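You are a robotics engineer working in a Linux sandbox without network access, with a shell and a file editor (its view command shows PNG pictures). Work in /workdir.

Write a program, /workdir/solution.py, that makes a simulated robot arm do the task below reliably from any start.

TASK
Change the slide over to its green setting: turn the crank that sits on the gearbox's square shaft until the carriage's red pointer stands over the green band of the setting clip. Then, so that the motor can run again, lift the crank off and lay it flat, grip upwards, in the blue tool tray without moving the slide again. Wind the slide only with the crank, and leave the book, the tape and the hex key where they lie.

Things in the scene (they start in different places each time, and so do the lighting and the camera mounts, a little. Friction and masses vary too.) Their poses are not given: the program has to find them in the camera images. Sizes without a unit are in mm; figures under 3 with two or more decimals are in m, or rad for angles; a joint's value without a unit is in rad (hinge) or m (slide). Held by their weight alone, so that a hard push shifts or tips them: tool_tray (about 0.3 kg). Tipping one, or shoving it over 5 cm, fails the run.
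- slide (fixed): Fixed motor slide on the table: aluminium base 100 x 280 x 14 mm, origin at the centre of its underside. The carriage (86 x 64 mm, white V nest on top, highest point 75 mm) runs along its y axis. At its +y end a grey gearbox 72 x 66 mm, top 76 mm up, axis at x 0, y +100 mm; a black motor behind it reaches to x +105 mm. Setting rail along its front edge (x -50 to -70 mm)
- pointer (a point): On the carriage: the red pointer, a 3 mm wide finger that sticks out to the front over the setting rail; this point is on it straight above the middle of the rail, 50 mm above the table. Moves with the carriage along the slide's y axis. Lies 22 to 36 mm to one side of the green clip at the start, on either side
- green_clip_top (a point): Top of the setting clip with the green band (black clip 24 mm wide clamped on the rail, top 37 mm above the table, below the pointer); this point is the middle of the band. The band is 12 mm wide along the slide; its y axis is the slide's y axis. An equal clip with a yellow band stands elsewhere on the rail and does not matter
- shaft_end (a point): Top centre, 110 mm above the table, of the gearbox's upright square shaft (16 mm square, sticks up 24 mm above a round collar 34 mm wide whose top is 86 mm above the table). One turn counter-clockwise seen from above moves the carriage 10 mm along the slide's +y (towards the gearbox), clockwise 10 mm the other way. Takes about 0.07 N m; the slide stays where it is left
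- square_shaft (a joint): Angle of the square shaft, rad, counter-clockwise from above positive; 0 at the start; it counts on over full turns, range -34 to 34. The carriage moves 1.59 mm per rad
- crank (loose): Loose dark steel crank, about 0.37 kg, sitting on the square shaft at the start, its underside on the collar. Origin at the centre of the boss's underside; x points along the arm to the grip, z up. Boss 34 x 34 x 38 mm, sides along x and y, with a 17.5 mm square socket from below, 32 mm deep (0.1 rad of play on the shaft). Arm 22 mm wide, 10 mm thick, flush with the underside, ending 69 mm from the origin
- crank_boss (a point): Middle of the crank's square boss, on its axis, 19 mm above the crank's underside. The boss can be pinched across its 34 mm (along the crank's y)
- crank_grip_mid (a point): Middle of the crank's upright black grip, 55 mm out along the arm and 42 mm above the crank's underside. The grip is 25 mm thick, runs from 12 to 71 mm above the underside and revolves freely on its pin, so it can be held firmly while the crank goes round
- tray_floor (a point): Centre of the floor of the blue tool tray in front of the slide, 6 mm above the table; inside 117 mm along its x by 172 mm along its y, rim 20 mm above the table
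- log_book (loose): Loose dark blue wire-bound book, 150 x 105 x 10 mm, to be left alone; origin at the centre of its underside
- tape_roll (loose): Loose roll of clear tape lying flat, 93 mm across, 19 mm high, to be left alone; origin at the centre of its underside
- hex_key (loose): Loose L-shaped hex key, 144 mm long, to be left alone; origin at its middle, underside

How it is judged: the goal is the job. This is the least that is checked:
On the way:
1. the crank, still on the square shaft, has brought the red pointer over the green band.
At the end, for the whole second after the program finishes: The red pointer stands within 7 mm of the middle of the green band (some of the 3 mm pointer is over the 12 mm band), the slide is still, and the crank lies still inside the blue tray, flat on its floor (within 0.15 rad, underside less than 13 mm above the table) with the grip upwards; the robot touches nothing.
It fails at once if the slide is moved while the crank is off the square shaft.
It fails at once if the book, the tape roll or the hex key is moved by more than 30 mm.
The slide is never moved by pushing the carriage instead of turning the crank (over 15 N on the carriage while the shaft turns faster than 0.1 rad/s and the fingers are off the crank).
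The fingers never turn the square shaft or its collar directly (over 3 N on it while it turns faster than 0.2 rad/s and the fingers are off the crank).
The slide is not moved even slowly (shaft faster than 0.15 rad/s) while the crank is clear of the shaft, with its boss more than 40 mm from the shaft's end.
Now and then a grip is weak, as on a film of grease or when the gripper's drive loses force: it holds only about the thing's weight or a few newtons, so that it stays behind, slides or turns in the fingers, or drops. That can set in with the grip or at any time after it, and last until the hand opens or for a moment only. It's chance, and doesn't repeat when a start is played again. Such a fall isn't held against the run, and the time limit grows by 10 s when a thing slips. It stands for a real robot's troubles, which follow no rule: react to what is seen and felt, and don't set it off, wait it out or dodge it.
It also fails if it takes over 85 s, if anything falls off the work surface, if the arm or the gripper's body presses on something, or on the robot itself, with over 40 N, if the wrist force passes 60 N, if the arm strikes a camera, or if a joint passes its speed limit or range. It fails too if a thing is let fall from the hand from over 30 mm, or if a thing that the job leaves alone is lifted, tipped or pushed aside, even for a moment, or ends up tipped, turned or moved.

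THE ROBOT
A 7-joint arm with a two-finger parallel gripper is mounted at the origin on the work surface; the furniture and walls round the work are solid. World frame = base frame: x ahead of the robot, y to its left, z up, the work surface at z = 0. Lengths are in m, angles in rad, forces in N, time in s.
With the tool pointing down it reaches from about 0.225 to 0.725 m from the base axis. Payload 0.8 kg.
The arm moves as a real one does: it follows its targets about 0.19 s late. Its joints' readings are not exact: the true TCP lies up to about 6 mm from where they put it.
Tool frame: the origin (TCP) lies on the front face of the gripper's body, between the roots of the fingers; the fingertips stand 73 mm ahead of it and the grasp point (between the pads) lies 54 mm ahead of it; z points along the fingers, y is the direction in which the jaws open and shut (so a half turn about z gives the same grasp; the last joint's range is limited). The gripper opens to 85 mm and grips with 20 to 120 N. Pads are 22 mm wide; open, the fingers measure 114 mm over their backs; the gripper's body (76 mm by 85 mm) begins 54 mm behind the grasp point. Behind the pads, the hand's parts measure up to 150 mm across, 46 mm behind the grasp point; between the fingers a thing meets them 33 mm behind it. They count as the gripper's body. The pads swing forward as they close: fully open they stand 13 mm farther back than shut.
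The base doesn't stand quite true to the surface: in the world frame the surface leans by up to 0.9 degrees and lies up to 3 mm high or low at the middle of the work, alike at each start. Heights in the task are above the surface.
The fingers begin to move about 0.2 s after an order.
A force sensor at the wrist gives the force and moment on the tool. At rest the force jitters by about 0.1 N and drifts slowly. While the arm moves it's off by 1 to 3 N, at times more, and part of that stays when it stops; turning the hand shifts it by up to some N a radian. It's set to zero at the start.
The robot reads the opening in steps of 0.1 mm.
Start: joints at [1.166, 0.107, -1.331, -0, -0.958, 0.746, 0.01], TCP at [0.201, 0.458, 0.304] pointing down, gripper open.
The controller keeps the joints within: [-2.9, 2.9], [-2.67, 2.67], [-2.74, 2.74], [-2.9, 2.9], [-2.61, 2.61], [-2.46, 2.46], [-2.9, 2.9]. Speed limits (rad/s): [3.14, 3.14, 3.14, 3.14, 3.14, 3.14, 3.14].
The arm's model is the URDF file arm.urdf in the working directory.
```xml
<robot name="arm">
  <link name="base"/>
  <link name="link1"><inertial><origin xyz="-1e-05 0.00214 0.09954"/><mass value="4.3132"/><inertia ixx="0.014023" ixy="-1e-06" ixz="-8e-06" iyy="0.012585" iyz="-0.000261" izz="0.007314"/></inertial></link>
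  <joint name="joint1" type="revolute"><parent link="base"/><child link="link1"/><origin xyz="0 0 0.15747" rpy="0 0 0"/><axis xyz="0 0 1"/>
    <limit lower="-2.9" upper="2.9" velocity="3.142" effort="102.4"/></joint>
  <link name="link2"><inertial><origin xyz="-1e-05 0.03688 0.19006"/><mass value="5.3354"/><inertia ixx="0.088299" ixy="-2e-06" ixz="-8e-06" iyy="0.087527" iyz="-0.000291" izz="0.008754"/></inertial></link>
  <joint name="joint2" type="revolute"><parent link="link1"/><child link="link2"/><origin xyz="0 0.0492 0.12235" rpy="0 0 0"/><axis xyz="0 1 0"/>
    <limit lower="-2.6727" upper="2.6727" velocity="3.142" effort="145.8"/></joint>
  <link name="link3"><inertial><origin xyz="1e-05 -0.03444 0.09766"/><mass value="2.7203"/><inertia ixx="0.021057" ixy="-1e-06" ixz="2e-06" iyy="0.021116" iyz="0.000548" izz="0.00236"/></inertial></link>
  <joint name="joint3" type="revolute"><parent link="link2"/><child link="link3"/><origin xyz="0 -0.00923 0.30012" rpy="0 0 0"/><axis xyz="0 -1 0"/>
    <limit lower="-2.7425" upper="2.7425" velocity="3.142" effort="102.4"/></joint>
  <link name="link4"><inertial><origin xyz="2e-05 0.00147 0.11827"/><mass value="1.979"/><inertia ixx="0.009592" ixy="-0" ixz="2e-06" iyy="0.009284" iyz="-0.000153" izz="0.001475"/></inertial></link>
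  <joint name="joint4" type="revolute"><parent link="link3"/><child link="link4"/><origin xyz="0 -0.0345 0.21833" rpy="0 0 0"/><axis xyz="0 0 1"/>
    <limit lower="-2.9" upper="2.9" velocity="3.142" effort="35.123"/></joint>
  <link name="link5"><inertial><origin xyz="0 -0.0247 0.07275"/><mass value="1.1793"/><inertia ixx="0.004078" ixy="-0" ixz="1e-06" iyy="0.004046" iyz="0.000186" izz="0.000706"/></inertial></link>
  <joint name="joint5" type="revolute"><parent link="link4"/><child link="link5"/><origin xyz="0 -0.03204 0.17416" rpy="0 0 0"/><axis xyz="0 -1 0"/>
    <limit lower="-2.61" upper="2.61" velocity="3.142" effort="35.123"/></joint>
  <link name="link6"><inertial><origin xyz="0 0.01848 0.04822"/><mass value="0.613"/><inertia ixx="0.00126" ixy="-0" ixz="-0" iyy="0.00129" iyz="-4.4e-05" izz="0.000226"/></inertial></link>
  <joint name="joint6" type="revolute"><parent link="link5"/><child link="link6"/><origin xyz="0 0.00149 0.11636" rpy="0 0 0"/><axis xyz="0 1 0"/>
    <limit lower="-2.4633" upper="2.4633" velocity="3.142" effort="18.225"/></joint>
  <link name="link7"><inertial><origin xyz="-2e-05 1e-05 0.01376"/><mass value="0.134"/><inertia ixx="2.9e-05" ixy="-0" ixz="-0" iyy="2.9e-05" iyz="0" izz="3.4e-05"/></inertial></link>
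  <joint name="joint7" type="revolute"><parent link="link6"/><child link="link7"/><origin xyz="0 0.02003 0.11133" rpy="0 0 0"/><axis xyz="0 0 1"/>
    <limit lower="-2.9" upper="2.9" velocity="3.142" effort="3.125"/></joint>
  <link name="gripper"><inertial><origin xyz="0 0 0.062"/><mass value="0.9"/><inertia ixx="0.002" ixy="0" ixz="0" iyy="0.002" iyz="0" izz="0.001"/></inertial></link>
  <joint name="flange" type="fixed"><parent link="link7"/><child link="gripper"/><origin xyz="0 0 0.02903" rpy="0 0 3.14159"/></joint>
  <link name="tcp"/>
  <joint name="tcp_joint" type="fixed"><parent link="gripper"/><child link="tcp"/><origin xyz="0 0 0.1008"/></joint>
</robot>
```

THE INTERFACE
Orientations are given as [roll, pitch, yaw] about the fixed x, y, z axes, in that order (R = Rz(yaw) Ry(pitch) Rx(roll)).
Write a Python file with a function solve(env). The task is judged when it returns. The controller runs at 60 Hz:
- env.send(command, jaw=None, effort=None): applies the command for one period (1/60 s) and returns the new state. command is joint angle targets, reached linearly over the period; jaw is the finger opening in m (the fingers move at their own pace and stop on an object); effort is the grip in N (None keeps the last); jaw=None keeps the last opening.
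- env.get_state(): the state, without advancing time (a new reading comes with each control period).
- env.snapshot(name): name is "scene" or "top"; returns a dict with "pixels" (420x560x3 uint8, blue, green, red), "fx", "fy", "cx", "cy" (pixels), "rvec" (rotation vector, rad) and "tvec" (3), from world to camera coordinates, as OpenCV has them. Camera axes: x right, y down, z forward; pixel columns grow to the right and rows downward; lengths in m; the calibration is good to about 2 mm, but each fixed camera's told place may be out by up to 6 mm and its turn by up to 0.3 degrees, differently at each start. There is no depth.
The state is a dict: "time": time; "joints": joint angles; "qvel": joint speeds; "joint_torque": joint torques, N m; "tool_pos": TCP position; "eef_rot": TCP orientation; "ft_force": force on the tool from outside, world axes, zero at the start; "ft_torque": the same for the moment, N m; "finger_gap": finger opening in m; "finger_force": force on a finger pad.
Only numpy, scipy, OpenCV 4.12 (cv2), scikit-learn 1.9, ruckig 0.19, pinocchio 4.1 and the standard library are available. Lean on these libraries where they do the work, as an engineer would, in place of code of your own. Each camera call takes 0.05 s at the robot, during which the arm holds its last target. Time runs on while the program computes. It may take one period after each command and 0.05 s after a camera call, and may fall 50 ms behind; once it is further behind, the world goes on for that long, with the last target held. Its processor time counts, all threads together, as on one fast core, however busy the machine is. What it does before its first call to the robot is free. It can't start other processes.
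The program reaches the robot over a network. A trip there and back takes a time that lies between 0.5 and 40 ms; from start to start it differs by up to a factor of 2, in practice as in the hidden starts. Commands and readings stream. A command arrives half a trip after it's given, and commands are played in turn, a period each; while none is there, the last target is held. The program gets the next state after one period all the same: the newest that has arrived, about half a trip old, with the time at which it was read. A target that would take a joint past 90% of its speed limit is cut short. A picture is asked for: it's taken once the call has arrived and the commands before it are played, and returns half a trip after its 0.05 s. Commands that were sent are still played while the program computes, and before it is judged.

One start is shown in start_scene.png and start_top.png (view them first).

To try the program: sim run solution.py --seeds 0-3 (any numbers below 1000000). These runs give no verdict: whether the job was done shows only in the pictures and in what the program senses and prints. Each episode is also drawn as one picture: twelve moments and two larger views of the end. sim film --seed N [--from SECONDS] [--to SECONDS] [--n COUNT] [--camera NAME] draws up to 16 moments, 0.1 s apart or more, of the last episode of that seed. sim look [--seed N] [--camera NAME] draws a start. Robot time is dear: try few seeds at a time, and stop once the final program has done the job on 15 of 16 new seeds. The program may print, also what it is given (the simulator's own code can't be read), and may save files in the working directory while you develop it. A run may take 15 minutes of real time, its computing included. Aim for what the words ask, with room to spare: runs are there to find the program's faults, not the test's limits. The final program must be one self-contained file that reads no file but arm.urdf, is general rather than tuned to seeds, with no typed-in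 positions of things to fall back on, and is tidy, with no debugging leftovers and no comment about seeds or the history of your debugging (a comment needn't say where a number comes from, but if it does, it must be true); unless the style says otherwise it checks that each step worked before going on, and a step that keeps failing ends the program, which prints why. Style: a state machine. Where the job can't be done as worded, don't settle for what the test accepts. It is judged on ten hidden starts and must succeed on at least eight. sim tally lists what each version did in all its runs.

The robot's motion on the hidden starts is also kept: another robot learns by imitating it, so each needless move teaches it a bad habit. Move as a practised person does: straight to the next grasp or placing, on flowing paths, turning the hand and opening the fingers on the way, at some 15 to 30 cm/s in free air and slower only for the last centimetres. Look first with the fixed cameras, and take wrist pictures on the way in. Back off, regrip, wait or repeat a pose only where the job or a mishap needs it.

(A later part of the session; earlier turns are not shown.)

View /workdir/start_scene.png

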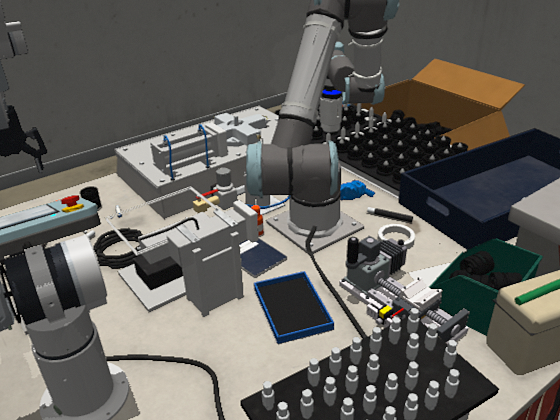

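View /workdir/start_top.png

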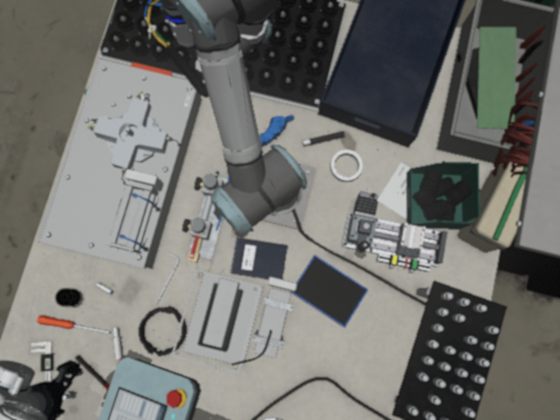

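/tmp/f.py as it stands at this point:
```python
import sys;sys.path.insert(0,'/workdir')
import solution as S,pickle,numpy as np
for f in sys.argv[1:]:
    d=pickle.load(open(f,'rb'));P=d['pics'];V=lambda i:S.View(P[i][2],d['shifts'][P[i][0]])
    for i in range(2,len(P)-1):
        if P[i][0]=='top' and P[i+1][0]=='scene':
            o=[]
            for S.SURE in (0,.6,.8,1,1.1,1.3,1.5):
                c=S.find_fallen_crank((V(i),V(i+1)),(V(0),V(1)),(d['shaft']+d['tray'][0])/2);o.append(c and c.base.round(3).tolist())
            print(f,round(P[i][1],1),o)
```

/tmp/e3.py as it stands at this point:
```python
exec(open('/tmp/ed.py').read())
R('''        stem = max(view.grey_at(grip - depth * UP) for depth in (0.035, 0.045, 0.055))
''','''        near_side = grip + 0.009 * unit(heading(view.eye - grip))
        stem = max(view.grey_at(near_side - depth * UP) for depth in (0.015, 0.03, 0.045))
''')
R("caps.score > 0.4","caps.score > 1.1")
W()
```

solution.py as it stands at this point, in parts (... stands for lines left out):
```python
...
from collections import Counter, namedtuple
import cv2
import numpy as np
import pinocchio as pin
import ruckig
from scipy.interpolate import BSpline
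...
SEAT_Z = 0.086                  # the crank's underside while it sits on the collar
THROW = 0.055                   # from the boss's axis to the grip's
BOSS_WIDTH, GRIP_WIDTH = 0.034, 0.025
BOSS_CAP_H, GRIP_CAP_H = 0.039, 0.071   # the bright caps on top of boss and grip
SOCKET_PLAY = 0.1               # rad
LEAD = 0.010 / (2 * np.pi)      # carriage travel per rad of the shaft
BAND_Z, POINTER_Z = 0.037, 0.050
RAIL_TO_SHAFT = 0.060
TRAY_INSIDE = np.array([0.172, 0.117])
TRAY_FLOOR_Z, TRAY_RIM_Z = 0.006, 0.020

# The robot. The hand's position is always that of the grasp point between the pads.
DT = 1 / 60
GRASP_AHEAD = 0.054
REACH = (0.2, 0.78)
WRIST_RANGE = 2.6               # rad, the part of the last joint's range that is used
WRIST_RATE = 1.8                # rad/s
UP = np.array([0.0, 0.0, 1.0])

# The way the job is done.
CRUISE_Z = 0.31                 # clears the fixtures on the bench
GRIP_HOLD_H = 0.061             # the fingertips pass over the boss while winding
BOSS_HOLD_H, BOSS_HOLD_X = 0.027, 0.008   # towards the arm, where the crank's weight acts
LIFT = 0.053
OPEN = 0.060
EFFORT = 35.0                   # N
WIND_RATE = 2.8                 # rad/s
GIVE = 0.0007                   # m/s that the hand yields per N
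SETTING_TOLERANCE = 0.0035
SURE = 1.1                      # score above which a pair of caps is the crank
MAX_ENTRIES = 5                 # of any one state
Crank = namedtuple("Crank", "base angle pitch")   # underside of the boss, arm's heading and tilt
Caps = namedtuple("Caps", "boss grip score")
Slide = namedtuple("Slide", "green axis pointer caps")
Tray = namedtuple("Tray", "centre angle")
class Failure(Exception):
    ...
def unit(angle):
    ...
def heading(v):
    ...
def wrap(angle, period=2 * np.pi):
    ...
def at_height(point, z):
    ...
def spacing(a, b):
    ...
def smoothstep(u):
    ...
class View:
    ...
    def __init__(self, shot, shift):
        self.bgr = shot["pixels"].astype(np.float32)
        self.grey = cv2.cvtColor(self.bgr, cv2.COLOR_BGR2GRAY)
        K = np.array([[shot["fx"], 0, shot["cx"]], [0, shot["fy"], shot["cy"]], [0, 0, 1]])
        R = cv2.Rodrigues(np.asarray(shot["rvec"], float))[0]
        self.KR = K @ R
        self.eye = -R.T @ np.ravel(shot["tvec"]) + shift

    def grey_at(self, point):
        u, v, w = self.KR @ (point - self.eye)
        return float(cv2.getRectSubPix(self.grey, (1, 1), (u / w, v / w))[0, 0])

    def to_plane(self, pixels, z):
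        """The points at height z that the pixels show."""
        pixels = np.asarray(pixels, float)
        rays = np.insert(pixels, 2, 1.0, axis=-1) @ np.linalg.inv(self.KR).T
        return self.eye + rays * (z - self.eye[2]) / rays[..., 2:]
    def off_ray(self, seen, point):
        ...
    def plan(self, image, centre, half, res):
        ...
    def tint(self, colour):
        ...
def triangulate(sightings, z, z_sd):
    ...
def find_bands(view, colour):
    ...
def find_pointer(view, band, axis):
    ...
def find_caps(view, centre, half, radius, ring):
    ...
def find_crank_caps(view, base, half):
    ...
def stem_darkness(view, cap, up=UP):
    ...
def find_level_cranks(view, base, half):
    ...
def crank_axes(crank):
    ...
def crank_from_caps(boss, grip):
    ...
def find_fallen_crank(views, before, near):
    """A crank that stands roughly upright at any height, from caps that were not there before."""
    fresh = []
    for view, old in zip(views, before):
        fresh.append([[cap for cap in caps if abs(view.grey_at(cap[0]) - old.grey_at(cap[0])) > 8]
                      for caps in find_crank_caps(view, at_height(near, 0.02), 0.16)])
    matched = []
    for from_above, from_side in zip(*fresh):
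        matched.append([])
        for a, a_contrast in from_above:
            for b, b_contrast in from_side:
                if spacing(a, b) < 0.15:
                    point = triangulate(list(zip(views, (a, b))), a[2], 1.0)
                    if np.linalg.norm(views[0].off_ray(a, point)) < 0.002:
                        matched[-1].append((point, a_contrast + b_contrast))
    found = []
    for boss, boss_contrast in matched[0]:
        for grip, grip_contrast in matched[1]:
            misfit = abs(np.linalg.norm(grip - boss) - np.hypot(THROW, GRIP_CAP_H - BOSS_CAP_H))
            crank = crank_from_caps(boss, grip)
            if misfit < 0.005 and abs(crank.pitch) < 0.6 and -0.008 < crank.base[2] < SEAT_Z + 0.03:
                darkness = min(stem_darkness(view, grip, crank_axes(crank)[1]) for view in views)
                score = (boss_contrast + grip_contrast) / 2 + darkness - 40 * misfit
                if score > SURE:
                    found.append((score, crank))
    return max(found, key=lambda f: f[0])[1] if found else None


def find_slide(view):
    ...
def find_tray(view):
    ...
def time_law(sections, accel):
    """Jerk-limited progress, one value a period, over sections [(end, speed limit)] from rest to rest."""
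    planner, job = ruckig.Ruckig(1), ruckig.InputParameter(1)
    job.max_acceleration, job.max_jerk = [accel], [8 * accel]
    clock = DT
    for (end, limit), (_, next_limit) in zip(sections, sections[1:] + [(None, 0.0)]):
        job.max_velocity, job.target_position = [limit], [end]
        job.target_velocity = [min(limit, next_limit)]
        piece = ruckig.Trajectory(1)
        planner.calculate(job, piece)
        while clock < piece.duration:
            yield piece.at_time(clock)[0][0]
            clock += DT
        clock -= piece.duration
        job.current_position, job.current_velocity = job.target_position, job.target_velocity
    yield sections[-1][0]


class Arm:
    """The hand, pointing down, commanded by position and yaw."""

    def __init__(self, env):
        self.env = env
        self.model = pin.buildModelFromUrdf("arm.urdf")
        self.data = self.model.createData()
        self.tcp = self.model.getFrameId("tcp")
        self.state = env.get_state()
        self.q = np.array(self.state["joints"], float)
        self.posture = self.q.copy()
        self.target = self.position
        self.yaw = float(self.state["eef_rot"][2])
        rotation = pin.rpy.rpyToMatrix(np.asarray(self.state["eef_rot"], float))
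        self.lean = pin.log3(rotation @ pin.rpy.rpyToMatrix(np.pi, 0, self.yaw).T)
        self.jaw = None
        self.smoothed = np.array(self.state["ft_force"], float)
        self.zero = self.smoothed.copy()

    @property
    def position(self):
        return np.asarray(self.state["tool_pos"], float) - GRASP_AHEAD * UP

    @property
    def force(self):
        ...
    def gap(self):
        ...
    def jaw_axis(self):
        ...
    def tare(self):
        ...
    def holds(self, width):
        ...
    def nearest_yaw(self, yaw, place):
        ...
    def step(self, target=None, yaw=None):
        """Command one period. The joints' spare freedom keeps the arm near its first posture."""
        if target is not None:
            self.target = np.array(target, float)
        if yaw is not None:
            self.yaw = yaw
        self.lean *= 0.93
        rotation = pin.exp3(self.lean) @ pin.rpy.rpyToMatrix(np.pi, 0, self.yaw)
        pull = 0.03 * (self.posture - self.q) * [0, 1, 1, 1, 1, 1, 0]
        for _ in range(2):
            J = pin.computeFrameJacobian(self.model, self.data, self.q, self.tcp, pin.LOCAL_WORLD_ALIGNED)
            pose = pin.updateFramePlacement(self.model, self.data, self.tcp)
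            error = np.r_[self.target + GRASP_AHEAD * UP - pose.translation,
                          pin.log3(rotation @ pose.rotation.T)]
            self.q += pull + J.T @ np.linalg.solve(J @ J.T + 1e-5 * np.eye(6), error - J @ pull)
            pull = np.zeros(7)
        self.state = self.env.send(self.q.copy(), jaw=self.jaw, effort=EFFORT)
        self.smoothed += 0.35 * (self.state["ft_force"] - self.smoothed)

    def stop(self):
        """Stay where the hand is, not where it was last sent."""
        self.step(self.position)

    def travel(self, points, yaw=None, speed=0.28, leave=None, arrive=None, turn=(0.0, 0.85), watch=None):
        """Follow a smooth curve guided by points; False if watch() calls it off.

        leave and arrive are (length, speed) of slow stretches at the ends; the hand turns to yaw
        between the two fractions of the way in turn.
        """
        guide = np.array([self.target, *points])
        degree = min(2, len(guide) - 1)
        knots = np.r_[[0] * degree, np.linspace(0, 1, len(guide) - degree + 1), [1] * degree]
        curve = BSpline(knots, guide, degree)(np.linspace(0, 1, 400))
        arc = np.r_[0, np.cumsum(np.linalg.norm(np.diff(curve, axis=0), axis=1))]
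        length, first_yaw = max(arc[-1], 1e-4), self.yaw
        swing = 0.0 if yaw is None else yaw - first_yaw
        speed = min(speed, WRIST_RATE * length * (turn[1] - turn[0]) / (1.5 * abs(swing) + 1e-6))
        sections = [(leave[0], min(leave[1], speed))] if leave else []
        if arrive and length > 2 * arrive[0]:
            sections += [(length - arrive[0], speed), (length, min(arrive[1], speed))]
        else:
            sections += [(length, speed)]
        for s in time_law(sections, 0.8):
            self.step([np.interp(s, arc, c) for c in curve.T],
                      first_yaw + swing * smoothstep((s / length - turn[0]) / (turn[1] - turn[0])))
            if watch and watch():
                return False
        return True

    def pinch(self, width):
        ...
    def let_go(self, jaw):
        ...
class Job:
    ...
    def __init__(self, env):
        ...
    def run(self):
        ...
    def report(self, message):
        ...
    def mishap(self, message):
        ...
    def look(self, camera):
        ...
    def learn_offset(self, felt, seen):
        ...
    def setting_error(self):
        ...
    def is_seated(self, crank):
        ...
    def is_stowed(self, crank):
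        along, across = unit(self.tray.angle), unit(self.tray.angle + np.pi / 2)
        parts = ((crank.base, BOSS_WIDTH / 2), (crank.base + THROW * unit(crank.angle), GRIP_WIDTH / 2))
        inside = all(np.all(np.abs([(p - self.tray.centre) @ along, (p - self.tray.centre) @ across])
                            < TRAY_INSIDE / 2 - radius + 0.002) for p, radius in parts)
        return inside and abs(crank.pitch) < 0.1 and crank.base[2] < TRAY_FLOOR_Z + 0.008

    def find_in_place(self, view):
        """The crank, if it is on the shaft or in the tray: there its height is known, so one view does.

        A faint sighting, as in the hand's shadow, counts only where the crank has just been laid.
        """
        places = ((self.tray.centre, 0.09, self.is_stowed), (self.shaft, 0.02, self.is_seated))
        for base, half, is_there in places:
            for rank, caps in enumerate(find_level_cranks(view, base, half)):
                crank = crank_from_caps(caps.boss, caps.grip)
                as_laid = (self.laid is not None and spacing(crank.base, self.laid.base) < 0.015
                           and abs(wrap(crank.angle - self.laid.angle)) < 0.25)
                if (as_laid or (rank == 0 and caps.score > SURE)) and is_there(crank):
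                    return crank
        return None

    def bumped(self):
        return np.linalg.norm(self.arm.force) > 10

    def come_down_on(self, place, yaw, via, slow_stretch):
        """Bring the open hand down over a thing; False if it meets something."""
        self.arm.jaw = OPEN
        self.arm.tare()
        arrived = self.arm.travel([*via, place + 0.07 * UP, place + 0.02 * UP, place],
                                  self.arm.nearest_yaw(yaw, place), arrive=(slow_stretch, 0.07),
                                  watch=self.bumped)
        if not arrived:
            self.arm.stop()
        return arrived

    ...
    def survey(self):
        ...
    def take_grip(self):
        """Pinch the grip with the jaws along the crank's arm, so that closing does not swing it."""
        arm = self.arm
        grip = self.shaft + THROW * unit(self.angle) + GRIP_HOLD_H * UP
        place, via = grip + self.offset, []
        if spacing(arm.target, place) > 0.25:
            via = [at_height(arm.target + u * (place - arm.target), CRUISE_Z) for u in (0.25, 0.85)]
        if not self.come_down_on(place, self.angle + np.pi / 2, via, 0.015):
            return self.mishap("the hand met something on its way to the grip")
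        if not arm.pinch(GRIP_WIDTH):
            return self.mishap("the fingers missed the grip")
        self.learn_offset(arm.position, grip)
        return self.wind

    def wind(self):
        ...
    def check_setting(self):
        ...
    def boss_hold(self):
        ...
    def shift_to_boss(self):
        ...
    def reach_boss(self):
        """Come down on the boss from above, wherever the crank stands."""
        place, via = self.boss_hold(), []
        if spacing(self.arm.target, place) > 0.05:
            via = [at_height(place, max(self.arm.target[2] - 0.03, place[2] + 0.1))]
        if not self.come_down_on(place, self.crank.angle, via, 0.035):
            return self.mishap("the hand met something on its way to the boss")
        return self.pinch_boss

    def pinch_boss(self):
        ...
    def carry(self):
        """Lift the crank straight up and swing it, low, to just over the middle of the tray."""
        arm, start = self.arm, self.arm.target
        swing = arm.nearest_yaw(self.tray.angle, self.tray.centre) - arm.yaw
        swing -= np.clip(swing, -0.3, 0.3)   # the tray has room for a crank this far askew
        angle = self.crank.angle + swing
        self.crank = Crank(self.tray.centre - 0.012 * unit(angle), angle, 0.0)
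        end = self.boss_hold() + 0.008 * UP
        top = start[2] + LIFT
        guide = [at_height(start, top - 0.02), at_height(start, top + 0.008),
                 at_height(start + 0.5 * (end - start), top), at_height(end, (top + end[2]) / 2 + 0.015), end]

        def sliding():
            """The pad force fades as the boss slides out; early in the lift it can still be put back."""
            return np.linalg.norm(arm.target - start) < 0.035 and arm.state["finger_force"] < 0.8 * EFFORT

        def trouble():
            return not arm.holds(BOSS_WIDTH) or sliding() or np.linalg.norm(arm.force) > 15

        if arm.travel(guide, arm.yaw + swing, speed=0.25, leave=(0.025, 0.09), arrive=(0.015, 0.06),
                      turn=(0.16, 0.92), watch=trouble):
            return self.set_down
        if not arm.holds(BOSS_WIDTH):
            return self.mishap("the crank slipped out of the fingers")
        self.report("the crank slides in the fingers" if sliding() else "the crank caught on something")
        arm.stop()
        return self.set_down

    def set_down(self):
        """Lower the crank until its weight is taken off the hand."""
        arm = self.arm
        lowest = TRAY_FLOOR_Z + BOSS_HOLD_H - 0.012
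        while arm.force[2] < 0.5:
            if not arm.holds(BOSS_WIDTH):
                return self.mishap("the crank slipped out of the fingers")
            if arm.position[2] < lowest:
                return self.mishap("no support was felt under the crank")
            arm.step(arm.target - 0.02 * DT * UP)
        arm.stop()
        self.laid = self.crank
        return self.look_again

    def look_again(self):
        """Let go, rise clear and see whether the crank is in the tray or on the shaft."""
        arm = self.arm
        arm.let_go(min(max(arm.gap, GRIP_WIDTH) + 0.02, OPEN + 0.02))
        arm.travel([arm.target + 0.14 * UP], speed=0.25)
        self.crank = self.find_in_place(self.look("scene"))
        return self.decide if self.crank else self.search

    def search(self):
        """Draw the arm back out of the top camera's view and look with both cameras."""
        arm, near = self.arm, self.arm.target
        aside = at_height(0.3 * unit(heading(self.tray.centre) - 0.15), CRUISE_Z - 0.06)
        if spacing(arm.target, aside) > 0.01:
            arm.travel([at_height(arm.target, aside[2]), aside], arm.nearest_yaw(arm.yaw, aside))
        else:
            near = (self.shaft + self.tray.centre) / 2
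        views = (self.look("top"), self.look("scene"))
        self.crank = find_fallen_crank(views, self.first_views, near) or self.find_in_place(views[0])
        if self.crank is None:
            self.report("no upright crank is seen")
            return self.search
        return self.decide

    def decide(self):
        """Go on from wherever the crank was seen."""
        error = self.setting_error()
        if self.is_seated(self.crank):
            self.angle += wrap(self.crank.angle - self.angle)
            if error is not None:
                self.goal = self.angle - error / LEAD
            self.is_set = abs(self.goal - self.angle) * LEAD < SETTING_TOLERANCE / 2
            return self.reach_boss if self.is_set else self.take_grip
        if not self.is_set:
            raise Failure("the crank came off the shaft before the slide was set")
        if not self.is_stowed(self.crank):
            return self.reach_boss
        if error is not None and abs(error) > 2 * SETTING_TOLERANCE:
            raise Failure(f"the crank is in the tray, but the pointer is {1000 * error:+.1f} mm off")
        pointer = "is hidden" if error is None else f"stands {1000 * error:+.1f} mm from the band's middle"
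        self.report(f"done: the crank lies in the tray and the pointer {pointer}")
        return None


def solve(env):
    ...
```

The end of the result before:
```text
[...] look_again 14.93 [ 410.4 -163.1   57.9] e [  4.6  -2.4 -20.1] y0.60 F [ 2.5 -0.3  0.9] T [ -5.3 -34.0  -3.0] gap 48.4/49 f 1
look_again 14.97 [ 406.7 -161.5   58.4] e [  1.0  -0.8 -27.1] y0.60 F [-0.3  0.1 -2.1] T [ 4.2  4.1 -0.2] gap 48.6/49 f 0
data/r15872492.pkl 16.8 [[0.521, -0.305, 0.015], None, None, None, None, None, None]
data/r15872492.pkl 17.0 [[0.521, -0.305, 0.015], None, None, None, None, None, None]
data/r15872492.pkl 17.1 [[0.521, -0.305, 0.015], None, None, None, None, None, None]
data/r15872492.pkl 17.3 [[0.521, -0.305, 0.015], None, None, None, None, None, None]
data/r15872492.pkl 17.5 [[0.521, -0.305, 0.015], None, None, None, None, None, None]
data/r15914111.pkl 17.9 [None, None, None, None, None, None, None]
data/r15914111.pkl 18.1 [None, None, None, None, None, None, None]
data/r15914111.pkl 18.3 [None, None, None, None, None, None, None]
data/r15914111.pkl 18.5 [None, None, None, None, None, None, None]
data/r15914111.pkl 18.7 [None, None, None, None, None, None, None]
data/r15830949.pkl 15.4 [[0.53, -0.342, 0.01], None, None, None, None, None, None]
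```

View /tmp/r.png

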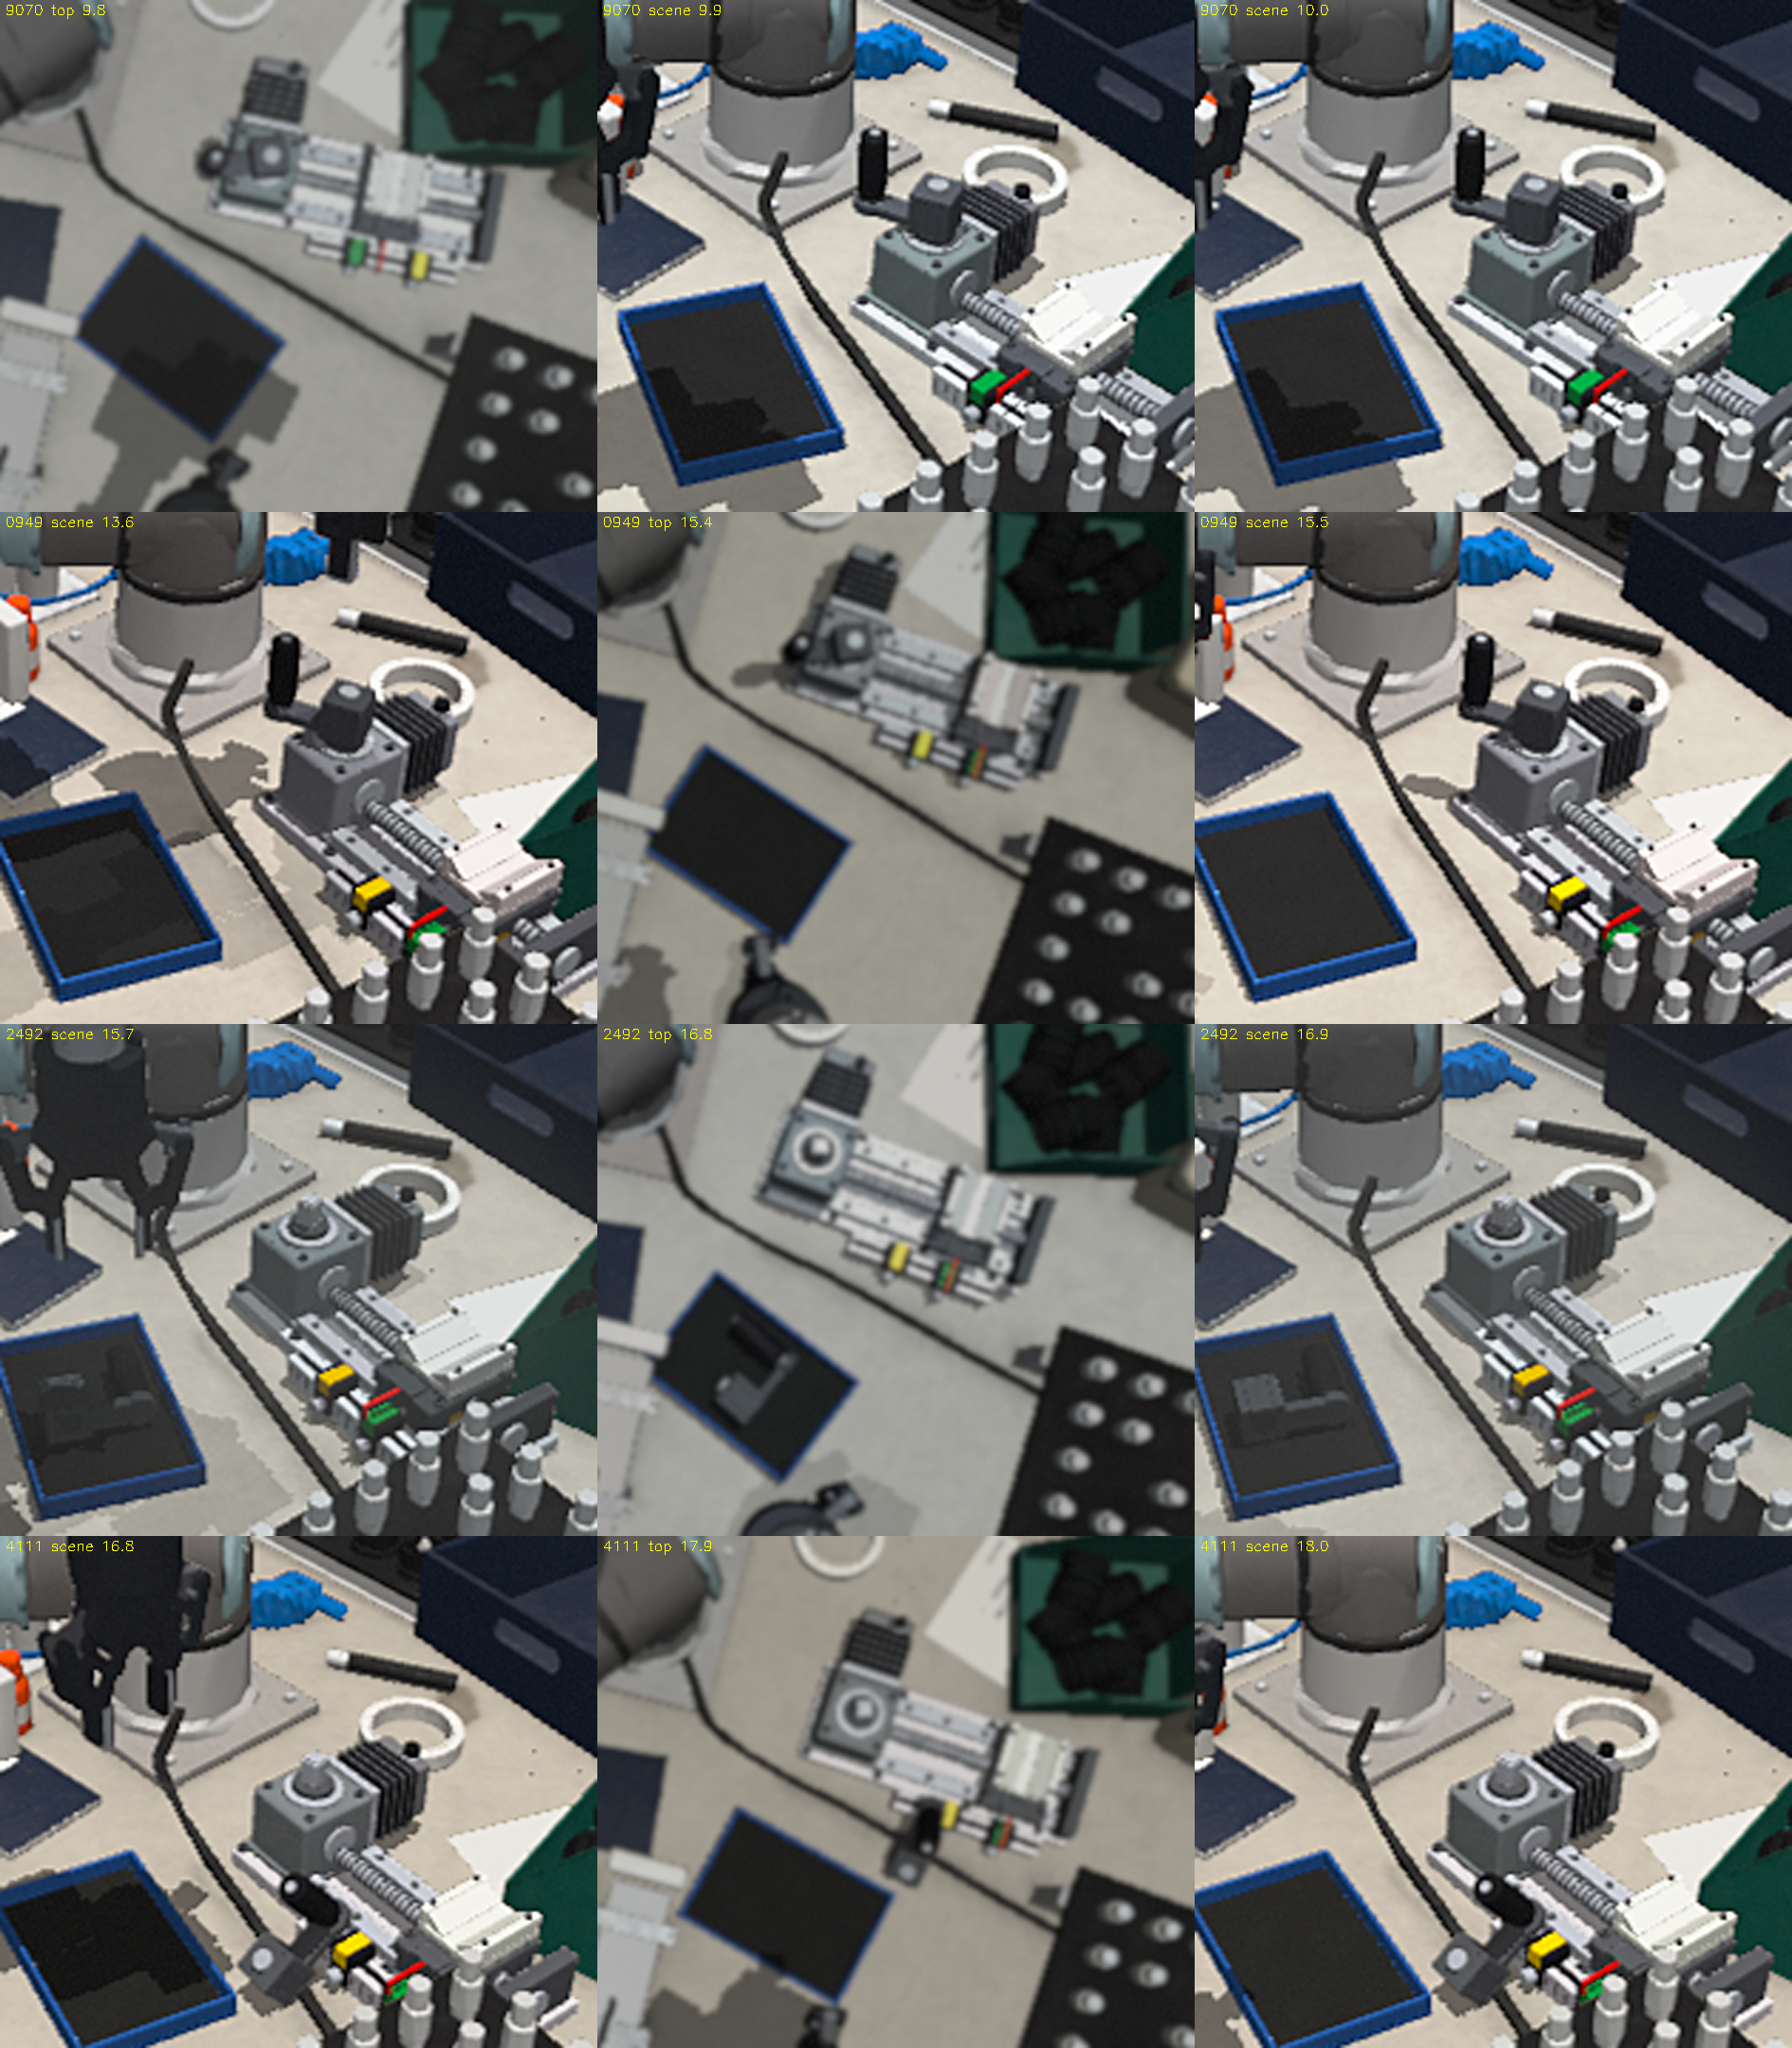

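```bash
cd /workdir; cat > /tmp/g.py <<'E'
import sys;sys.path.insert(0,'/workdir')
from solution import *
import pickle,glob
np.set_printoptions(precision=3,suppress=True,linewidth=200)
d=pickle.load(open('data/r15872492.pkl','rb'));l=max(d['L'],key=lambda l:abs(l['qvel']).max());print(l['time'],l['qvel'])
for f in ('data/r15327485.pkl','data/r15914111.pkl'):
    d=pickle.load(open(f,'rb'));P=d['pics'];V=lambda i:View(P[i][2],d['shifts'][P[i][0]])
    i=[i for i in range(2,len(P)) if P[i][0]=='top'][0];vs=(V(i),V(i+1));bs=(V(0),V(1));near=(d['shaft']+d['tray'][0])/2
    C=[find_crank_caps(v,at_height(near,.02),.16) for v in vs];print(f)
    for k in (0,1):
        fr=[[(n,c) for n,c in enumerate(C[j][k]) if abs(vs[j].grey_at(c[0])-bs[j].grey_at(c[0]))>8] for j in (0,1)]
        for n,(a,ac) in fr[0]:
            for m,(b,bc) in fr[1]:
                p=triangulate(list(zip(vs,(a,b))),a[2],1.);e=np.linalg.norm(vs[0].off_ray(a,p))
                if e<.004 and 0<p[2]<.16 and p[0]<.53:print('  ',k,n,m,p,round(e*1e3,1),round(ac,2),round(bc,2))
        print('   n',len(C[0][k]),len(C[1][k]),[round(c[1],2) for c in C[1][k][-1:]])
class J: pass
worst=0
for f in sorted(glob.glob('data/r*.pkl')):
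    d=pickle.load(open(f,'rb'));j=J();j.tray=Tray(*d['tray']);tend=d['L'][-1]['time']
    tc=[l['time'] for l in d['L'] if l['tag']=='carry'][0]
    for c,t,p in d['pics']:
        if t<tc:
            for caps in find_level_cranks(View(p,d['shifts'][c]),j.tray.centre,.09):
                if Job.is_stowed(j,crank_from_caps(caps.boss,caps.grip)):print('false stowed',f,t,caps.score)
E
python /tmp/g.py
```

```text
14.3 [-0.021  0.021 -0.427  0.029  0.42   0.776 -2.989]
data/r15327485.pkl
   0 0 0 [ 0.411 -0.179  0.048] 0.4 0.43 0.36
   0 0 26 [ 0.411 -0.172  0.108] 1.3 0.43 0.06
   0 1 13 [ 0.432 -0.13   0.008] 3.2 0.36 0.12
   0 2 14 [ 0.51  -0.356  0.066] 0.2 0.27 0.1
   0 2 17 [ 0.508 -0.346  0.12 ] 3.4 0.27 0.09
   0 2 23 [ 0.508 -0.346  0.119] 3.4 0.27 0.07
   n 28 28 [0.06]
   1 0 30 [ 0.432 -0.13   0.009] 3.9 0.5 0.12
   1 1 5 [ 0.411 -0.179  0.048] 0.4 0.33 0.32
   1 3 0 [ 0.51  -0.362  0.028] 3.5 0.23 0.53
   1 3 3 [ 0.516 -0.372  0.013] 3.6 0.23 0.35
   1 3 8 [ 0.508 -0.346  0.12 ] 3.3 0.23 0.25
   1 3 25 [ 0.507 -0.349  0.092] 1.5 0.23 0.13
   1 3 27 [ 0.51  -0.357  0.064] 1.0 0.23 0.13
   1 6 0 [ 0.5   -0.359  0.033] 3.3 0.2 0.53
   1 6 2 [ 0.498 -0.357  0.024] 1.1 0.2 0.39
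   1 6 24 [ 0.491 -0.331  0.146] 0.6 0.2 0.15
   1 6 26 [ 0.493 -0.337  0.125] 1.5 0.2 0.13
   1 6 28 [ 0.496 -0.351  0.055] 0.7 0.2 0.13
   1 6 31 [ 0.496 -0.347  0.082] 2.4 0.2 0.11
   n 40 40 [0.09]
data/r15914111.pkl
   0 1 17 [ 0.487 -0.341  0.13 ] 1.7 0.26 0.13
   0 1 35 [ 0.49  -0.356  0.064] 1.7 0.26 0.07
   0 13 4 [ 0.52  -0.32   0.158] 1.1 0.08 0.24
   n 24 40 [0.06]
   1 15 7 [ 0.489 -0.362  0.024] 3.6 0.13 0.31
   1 15 9 [ 0.486 -0.341  0.131] 1.2 0.13 0.29
   1 15 27 [ 0.488 -0.348  0.104] 2.1 0.13 0.16
   1 15 30 [ 0.488 -0.347  0.106] 1.4 0.13 0.15
   1 15 36 [ 0.485 -0.342  0.115] 2.3 0.13 0.14
   1 15 37 [ 0.486 -0.344  0.111] 0.7 0.13 0.14
   1 18 7 [ 0.491 -0.359  0.021] 2.0 0.11 0.31
   1 18 9 [ 0.488 -0.339  0.128] 2.7 0.11 0.29
   1 18 27 [ 0.49  -0.346  0.101] 3.7 0.11 0.16
   1 18 30 [ 0.49  -0.345  0.103] 2.9 0.11 0.15
   1 18 36 [ 0.487 -0.339  0.112] 0.8 0.11 0.14
   1 18 37 [ 0.488 -0.342  0.108] 0.8 0.11 0.14
   1 30 3 [ 0.478 -0.353  0.036] 3.5 0.08 0.37
   1 30 6 [ 0.475 -0.35   0.027] 2.1 0.08 0.33
   1 30 8 [ 0.477 -0.354  0.019] 0.8 0.08 0.31
   1 30 13 [ 0.473 -0.329  0.132] 0.8 0.08 0.23
   1 30 16 [ 0.471 -0.324  0.153] 0.2 0.08 0.2
   1 34 3 [ 0.505 -0.343  0.008] 1.3 0.07 0.37
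   1 34 13 [ 0.498 -0.319  0.109] 1.3 0.07 0.23
   1 34 16 [ 0.496 -0.313  0.132] 2.4 0.07 0.2
   1 36 11 [ 0.519 -0.322  0.159] 1.2 0.07 0.25
   1 36 24 [ 0.529 -0.347  0.057] 2.2 0.07 0.16
   1 36 27 [ 0.524 -0.338  0.074] 3.9 0.07 0.16
   1 36 31 [ 0.526 -0.342  0.068] 1.7 0.07 0.15
   1 38 28 [ 0.421 -0.276  0.025] 1.1 0.07 0.15
   n 40 40 [0.13]
false stowed data/r15557099.pkl 11.7917 0.24792195522174187
false stowed data/r15596855.pkl 13.7417 1.0465044410849953
false stowed data/r15596855.pkl 13.7417 1.0304927383502813
```

```bash
cd /workdir; cat > /tmp/e6.py <<'E'
exec(open('/tmp/ed.py').read())
R('''    def grey_at(self, point):
        u, v, w = self.KR @ (point - self.eye)
        return float(cv2.getRectSubPix(self.grey, (1, 1), (u / w, v / w))[0, 0])
''','''    def patch(self, point, size):
        u, v, w = self.KR @ (point - self.eye)
        return cv2.getRectSubPix(self.grey, (size, size), (u / w, v / w))

    def grey_at(self, point):
        return float(self.patch(point, 1)[0, 0])
''')
R("if abs(view.grey_at(cap[0]) - old.grey_at(cap[0])) > 8]","if np.std(view.patch(cap[0], 9) - old.patch(cap[0], 9)) > 8]")
R("point)) < 0.002:","point)) < 0.003:")
R("abs(crank.pitch) < 0.6","abs(crank.pitch) < 0.8")
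R('''    def find_in_place(self, view):''','''    def find_in_place(self, view, before):''')
R('''        places = ((self.tray.centre, 0.09, self.is_stowed), (self.shaft, 0.02, self.is_seated))
        for base, half, is_there in places:
            for rank, caps in enumerate(find_level_cranks(view, base, half)):
                crank = crank_from_caps(caps.boss, caps.grip)
                as_laid = (self.laid is not None and spacing(crank.base, self.laid.base) < 0.015
                           and abs(wrap(crank.angle - self.laid.angle)) < 0.25)
                if (as_laid or (rank == 0 and caps.score > SURE)) and is_there(crank):
                    return crank
        return None
''','''        for caps in find_level_cranks(view, self.tray.centre, 0.09):
            crank = crank_from_caps(caps.boss, caps.grip)
            new = view.grey_at(caps.boss) > before.grey_at(caps.boss) + 8
            as_laid = (self.laid is not None and spacing(crank.base, self.laid.base) < 0.015
                       and abs(wrap(crank.angle - self.laid.angle)) < 0.25)
            if new and (as_laid or caps.score > SURE) and self.is_stowed(crank):
                return crank
        for caps in find_level_cranks(view, self.shaft, 0.02):
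            crank = crank_from_caps(caps.boss, caps.grip)
            if caps.score > SURE and self.is_seated(crank):
                return crank
        return None
''')
R('self.find_in_place(self.look("scene"))','self.find_in_place(self.look("scene"), self.first_views[1])')
R('''        self.crank = find_fallen_crank(views, self.first_views, near) or self.find_in_place(views[0])
''','''        self.crank = (find_fallen_crank(views, self.first_views, near)
                      or self.find_in_place(views[0], self.first_views[0]))
''')
# leaning hand
R('"""The hand, pointing down, commanded by position and yaw."""','"""The hand, commanded by position, yaw and its lean (a rotation vector) from pointing down."""')
R('''        rotation = pin.rpy.rpyToMatrix(np.asarray(self.state["eef_rot"], float))
        self.lean = pin.log3(rotation @ pin''','''        self.lean = pin.log3(self.rotation @ pin''')
R('''    @property
    def position(self):
        return np.asarray(self.state["tool_pos"], float) - GRASP_AHEAD * UP
''','''    @property
    def rotation(self):
        return pin.rpy.rpyToMatrix(np.asarray(self.state["eef_rot"], float))

    @property
    def position(self):
        return self.state["tool_pos"] + GRASP_AHEAD * self.rotation[:, 2]
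''')
R("        self.lean *= 0.93\n","")
R("self.target + GRASP_AHEAD * UP - pose.translation","self.target - GRASP_AHEAD * rotation[:, 2] - pose.translation")
R('''    def travel(self, points, yaw=None, speed=0.28, leave=None, arrive=None, turn=(0.0, 0.85), watch=None):''','''    def travel(self, points, yaw=None, lean=None, speed=0.28, leave=None, arrive=None, turn=(0.0, 0.85),
               watch=None):''')
R('''the hand turns to yaw
        between the two fractions of the way in turn.''','''the hand turns to yaw
        and lean, where given, between the two fractions of the way in turn.''')
R('''        length, first_yaw = max(arc[-1], 1e-4), self.yaw
        swing = 0.0 if yaw is None else yaw - first_yaw
        speed = min(speed, WRIST_RATE * length * (turn[1] - turn[0]) / (1.5 * abs(swing) + 1e-6))
''','''        length, first_yaw, first_lean = max(arc[-1], 1e-4), self.yaw, self.lean
        swing = 0.0 if yaw is None else yaw - first_yaw
        tilt = np.zeros(3) if lean is None else lean - first_lean
        turning = abs(swing) + 2 * np.linalg.norm(tilt)
        speed = min(speed, WRIST_RATE * length * (turn[1] - turn[0]) / (1.5 * turning + 1e-6))
''')
R('''            self.step([np.interp(s, arc, c) for c in curve.T],
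                      first_yaw + swing * smoothstep((s / length - turn[0]) / (turn[1] - turn[0])))
''','''            turned = smoothstep((s / length - turn[0]) / (turn[1] - turn[0]))
            self.lean = first_lean + tilt * turned
            self.step([np.interp(s, arc, c) for c in curve.T], first_yaw + swing * turned)
''')
R('''    def come_down_on(self, place, yaw, via, slow_stretch):
        """Bring the open hand down over a thing; False if it meets something."""
''','''    def come_down_on(self, place, yaw, upward, via, slow_stretch):
        """Bring the open hand down a thing's upward axis; False if it meets something."""
''')
R('''        arrived = self.arm.travel([*via, place + 0.07 * UP, place + 0.02 * UP, place],
                                  self.arm.nearest_yaw(yaw, place), arrive=(slow_stretch, 0.07),
                                  watch=self.bumped)
''','''        lean = pin.log3(pin.Quaternion.FromTwoVectors(UP, upward).matrix())
        above = 0.055 + slow_stretch
        arrived = self.arm.travel([*via, place + above * upward, place + (above - 0.05) * upward, place],
                                  self.arm.nearest_yaw(yaw, place), lean, arrive=(slow_stretch, 0.07),
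                                  turn=(0.0, 0.75), watch=self.bumped)
''')
R("self.angle + np.pi / 2, via, 0.015)","self.angle + np.pi / 2, UP, via, 0.015)")
R('''        place, via = self.boss_hold(), []
        if spacing(self.arm.target, place) > 0.05:
            via = [at_height(place, max(self.arm.target[2] - 0.03, place[2] + 0.1))]
        if not self.come_down_on(place, self.crank.angle, via, 0.035):''','''        place, upward, via = self.boss_hold(), crank_axes(self.crank)[1], []
        if spacing(self.arm.target, place) > 0.05:
            via = [at_height(place + 0.1 * upward, max(self.arm.target[2] - 0.03, place[2] + 0.12))]
        if not self.come_down_on(place, self.crank.angle, upward, via, 0.035):''')
R('''arm.travel(guide, arm.yaw + swing, speed=0.25, leave=(0.025, 0.09), arrive=(0.015, 0.06),
                      turn''','''arm.travel(guide, arm.yaw + swing, NO_LEAN, speed=0.25, leave=(0.025, 0.09), arrive=(0.015, 0.06),
                      turn''')
R("UP = np.array([0.0, 0.0, 1.0])\n","UP = np.array([0.0, 0.0, 1.0])\nNO_LEAN = np.zeros(3)\n")
R("arm.nearest_yaw(arm.yaw, aside))","arm.nearest_yaw(arm.yaw, aside), NO_LEAN)")
R('''        arm.let_go(min(max(arm.gap, GRIP_WIDTH) + 0.02, OPEN + 0.02))
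        arm.travel([arm.target + 0.14 * UP], speed=0.25)''','''        arm.let_go(min(max(arm.gap, GRIP_WIDTH) + 0.02, OPEN + 0.02))
        arm.travel([arm.target - 0.14 * arm.rotation[:, 2]], speed=0.25)''')
R('''        if not arm.holds(BOSS_WIDTH):
            return self.mishap("the crank slipped out of the fingers")
        self.report("the crank slides in the fingers" if sliding() else "the crank caught on something")
        arm.stop()
        return self.set_down
''','''        cause = "slides in the fingers" if sliding() else "caught on something"
        arm.stop()
        if not arm.holds(BOSS_WIDTH):
            return self.mishap("the crank slipped out of the fingers")
        self.report(f"the crank {cause}")
        return self.set_down
''')
R('''        self.step(self.position)
''','''        for target in np.linspace(self.target, self.position, 5)[1:]:
            self.step(target)
''')
R('''        if self.is_seated(self.crank):
            self.angle +=''','''        if self.is_seated(self.crank):
            self.crank = Crank(self.shaft, self.crank.angle, 0.0)
            self.angle +=''')
W()
E
python /tmp/e6.py; python /tmp/f.py data/r14974972.pkl data/r15327485.pkl data/r15872492.pkl data/r15914111.pkl data/r15830949.pkl data/r15789070.pkl
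cat > /tmp/h.py <<'E'
import sys;sys.path.insert(0,'/workdir')
from solution import *
import pickle,glob
for f in sorted(glob.glob('data/r*.pkl')):
    d=pickle.load(open(f,'rb'));j=Job.__new__(Job);j.tray=Tray(*d['tray']);j.shaft=d['shaft'];j.laid=None;o=[]
    first={c:View(p,d['shifts'][c]) for c,t,p in d['pics'][:2]}
    for c,t,p in d['pics'][2:]:
        v=View(p,d['shifts'][c]);k=j.find_in_place(v,first[c])
        o.append(f'{c[0]}{t:.0f}:'+('-' if not k else 'SEAT' if j.is_seated(k) else 'TRAY%d'%(v.grey_at(k.base+.039*UP)-first[c].grey_at(k.base+.039*UP))))
    print(f[-10:-4],*o)
E
python /tmp/h.py
```

```text
data/r14974972.pkl 17.2 [[0.408, -0.178, 0.008], [0.408, -0.178, 0.008], [0.408, -0.178, 0.008], [0.408, -0.178, 0.008], [0.408, -0.178, 0.008], [0.408, -0.178, 0.008], [0.408, -0.178, 0.008]]
data/r15327485.pkl 16.7 [[0.411, -0.179, 0.009], [0.411, -0.179, 0.009], [0.411, -0.179, 0.009], [0.411, -0.179, 0.009], [0.411, -0.179, 0.009], [0.411, -0.179, 0.009], None]
data/r15872492.pkl 16.8 [[0.496, -0.328, 0.018], None, None, None, None, None, None]
data/r15872492.pkl 17.0 [[0.496, -0.328, 0.018], None, None, None, None, None, None]
data/r15872492.pkl 17.1 [[0.496, -0.328, 0.018], None, None, None, None, None, None]
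data/r15872492.pkl 17.3 [[0.531, -0.31, 0.012], None, None, None, None, None, None]
data/r15872492.pkl 17.5 [[0.496, -0.328, 0.018], None, None, None, None, None, None]
data/r15914111.pkl 17.9 [[0.457, -0.297, 0.011], [0.457, -0.297, 0.011], [0.457, -0.297, 0.011], [0.457, -0.297, 0.011], [0.457, -0.297, 0.011], [0.457, -0.297, 0.011], [0.457, -0.297, 0.011]]
data/r15914111.pkl 18.1 [[0.457, -0.297, 0.011], [0.457, -0.297, 0.011], [0.457, -0.297, 0.011], [0.457, -0.297, 0.011], [0.457, -0.297, 0.011], [0.457, -0.297, 0.011], [0.457, -0.297, 0.011]]
data/r15914111.pkl 18.3 [[0.457, -0.297, 0.011], [0.457, -0.297, 0.011], [0.457, -0.297, 0.011], [0.457, -0.297, 0.011], [0.457, -0.297, 0.011], [0.457, -0.297, 0.011], [0.457, -0.297, 0.011]]
data/r15914111.pkl 18.5 [[0.457, -0.297, 0.011], [0.457, -0.297, 0.011], [0.457, -0.297, 0.011], [0.457, -0.297, 0.011], [0.457, -0.297, 0.011], [0.457, -0.297, 0.011], [0.457, -0.297, 0.011]]
data/r15914111.pkl 18.7 [[0.457, -0.297, 0.011], [0.457, -0.297, 0.011], [0.457, -0.297, 0.011], [0.457, -0.297, 0.011], [0.457, -0.297, 0.011], [0.457, -0.297, 0.011], [0.457, -0.297, 0.011]]
data/r15830949.pkl 15.4 [[0.531, -0.342, 0.01], None, None, None, None, None, None]
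data/r15789070.pkl 9.8 [[0.557, -0.215, 0.072], None, None, None, None, None, None]
974972 s11:- s16:- t17:TRAY136 s17:TRAY140 s17:TRAY140
976309 s13:- s18:TRAY45 s19:TRAY46
079308 s12:- s17:TRAY126 s17:TRAY118
080161 s11:SEAT s17:TRAY155 s17:TRAY156
081701 s13:- s19:TRAY31 s19:TRAY32
082195 s13:- s18:TRAY44 s18:TRAY43
107873 s12:SEAT s17:TRAY55 s17:TRAY54
109046 s13:SEAT s18:TRAY144 s18:TRAY144
112710 s12:- s17:TRAY42 s17:TRAY43
113800 s13:SEAT s19:TRAY162 s19:TRAY164
327485 s10:- s15:- t17:TRAY146 s17:TRAY120 s17:TRAY119
369152 s13:- s17:SEAT s17:SEAT s23:TRAY173 s23:TRAY173
557099 s12:- s17:TRAY48 s17:TRAY48
559981 s11:SEAT s16:TRAY38 s16:TRAY38
560858 s12:- s18:TRAY116 s18:TRAY115
563387 s11:- s16:TRAY173 s17:TRAY179
586359 s11:- s16:TRAY129 s16:TRAY129
590148 s12:- s18:TRAY30 s18:TRAY29
594672 s13:SEAT s18:TRAY42 s18:TRAY42
596855 s14:- s19:TRAY160 s19:TRAY160
621517 s12:SEAT s17:TRAY147 s17:TRAY146
625612 s11:- s16:TRAY190 s16:TRAY190
631719 s13:- t13:- s18:TRAY147 s18:TRAY147 t18:-
640805 s14:- s17:SEAT s17:SEAT s23:TRAY72 s23:TRAY72
789070 s8:- t10:SEAT s10:SEAT s10:SEAT s19:- s24:TRAY62 s24:TRAY63
830949 s10:- s14:- t15:SEAT s15:SEAT s16:SEAT s23:TRAY144 s23:TRAY145
872492 s11:- s16:- t17:- s17:- t17:- s17:- t17:- s17:- t17:- s17:- t18:- s18:-
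914111 s13:- s17:- t18:- s18:- t18:- s18:- t18:- s18:- t19:- s19:- t19:- s19:-
```

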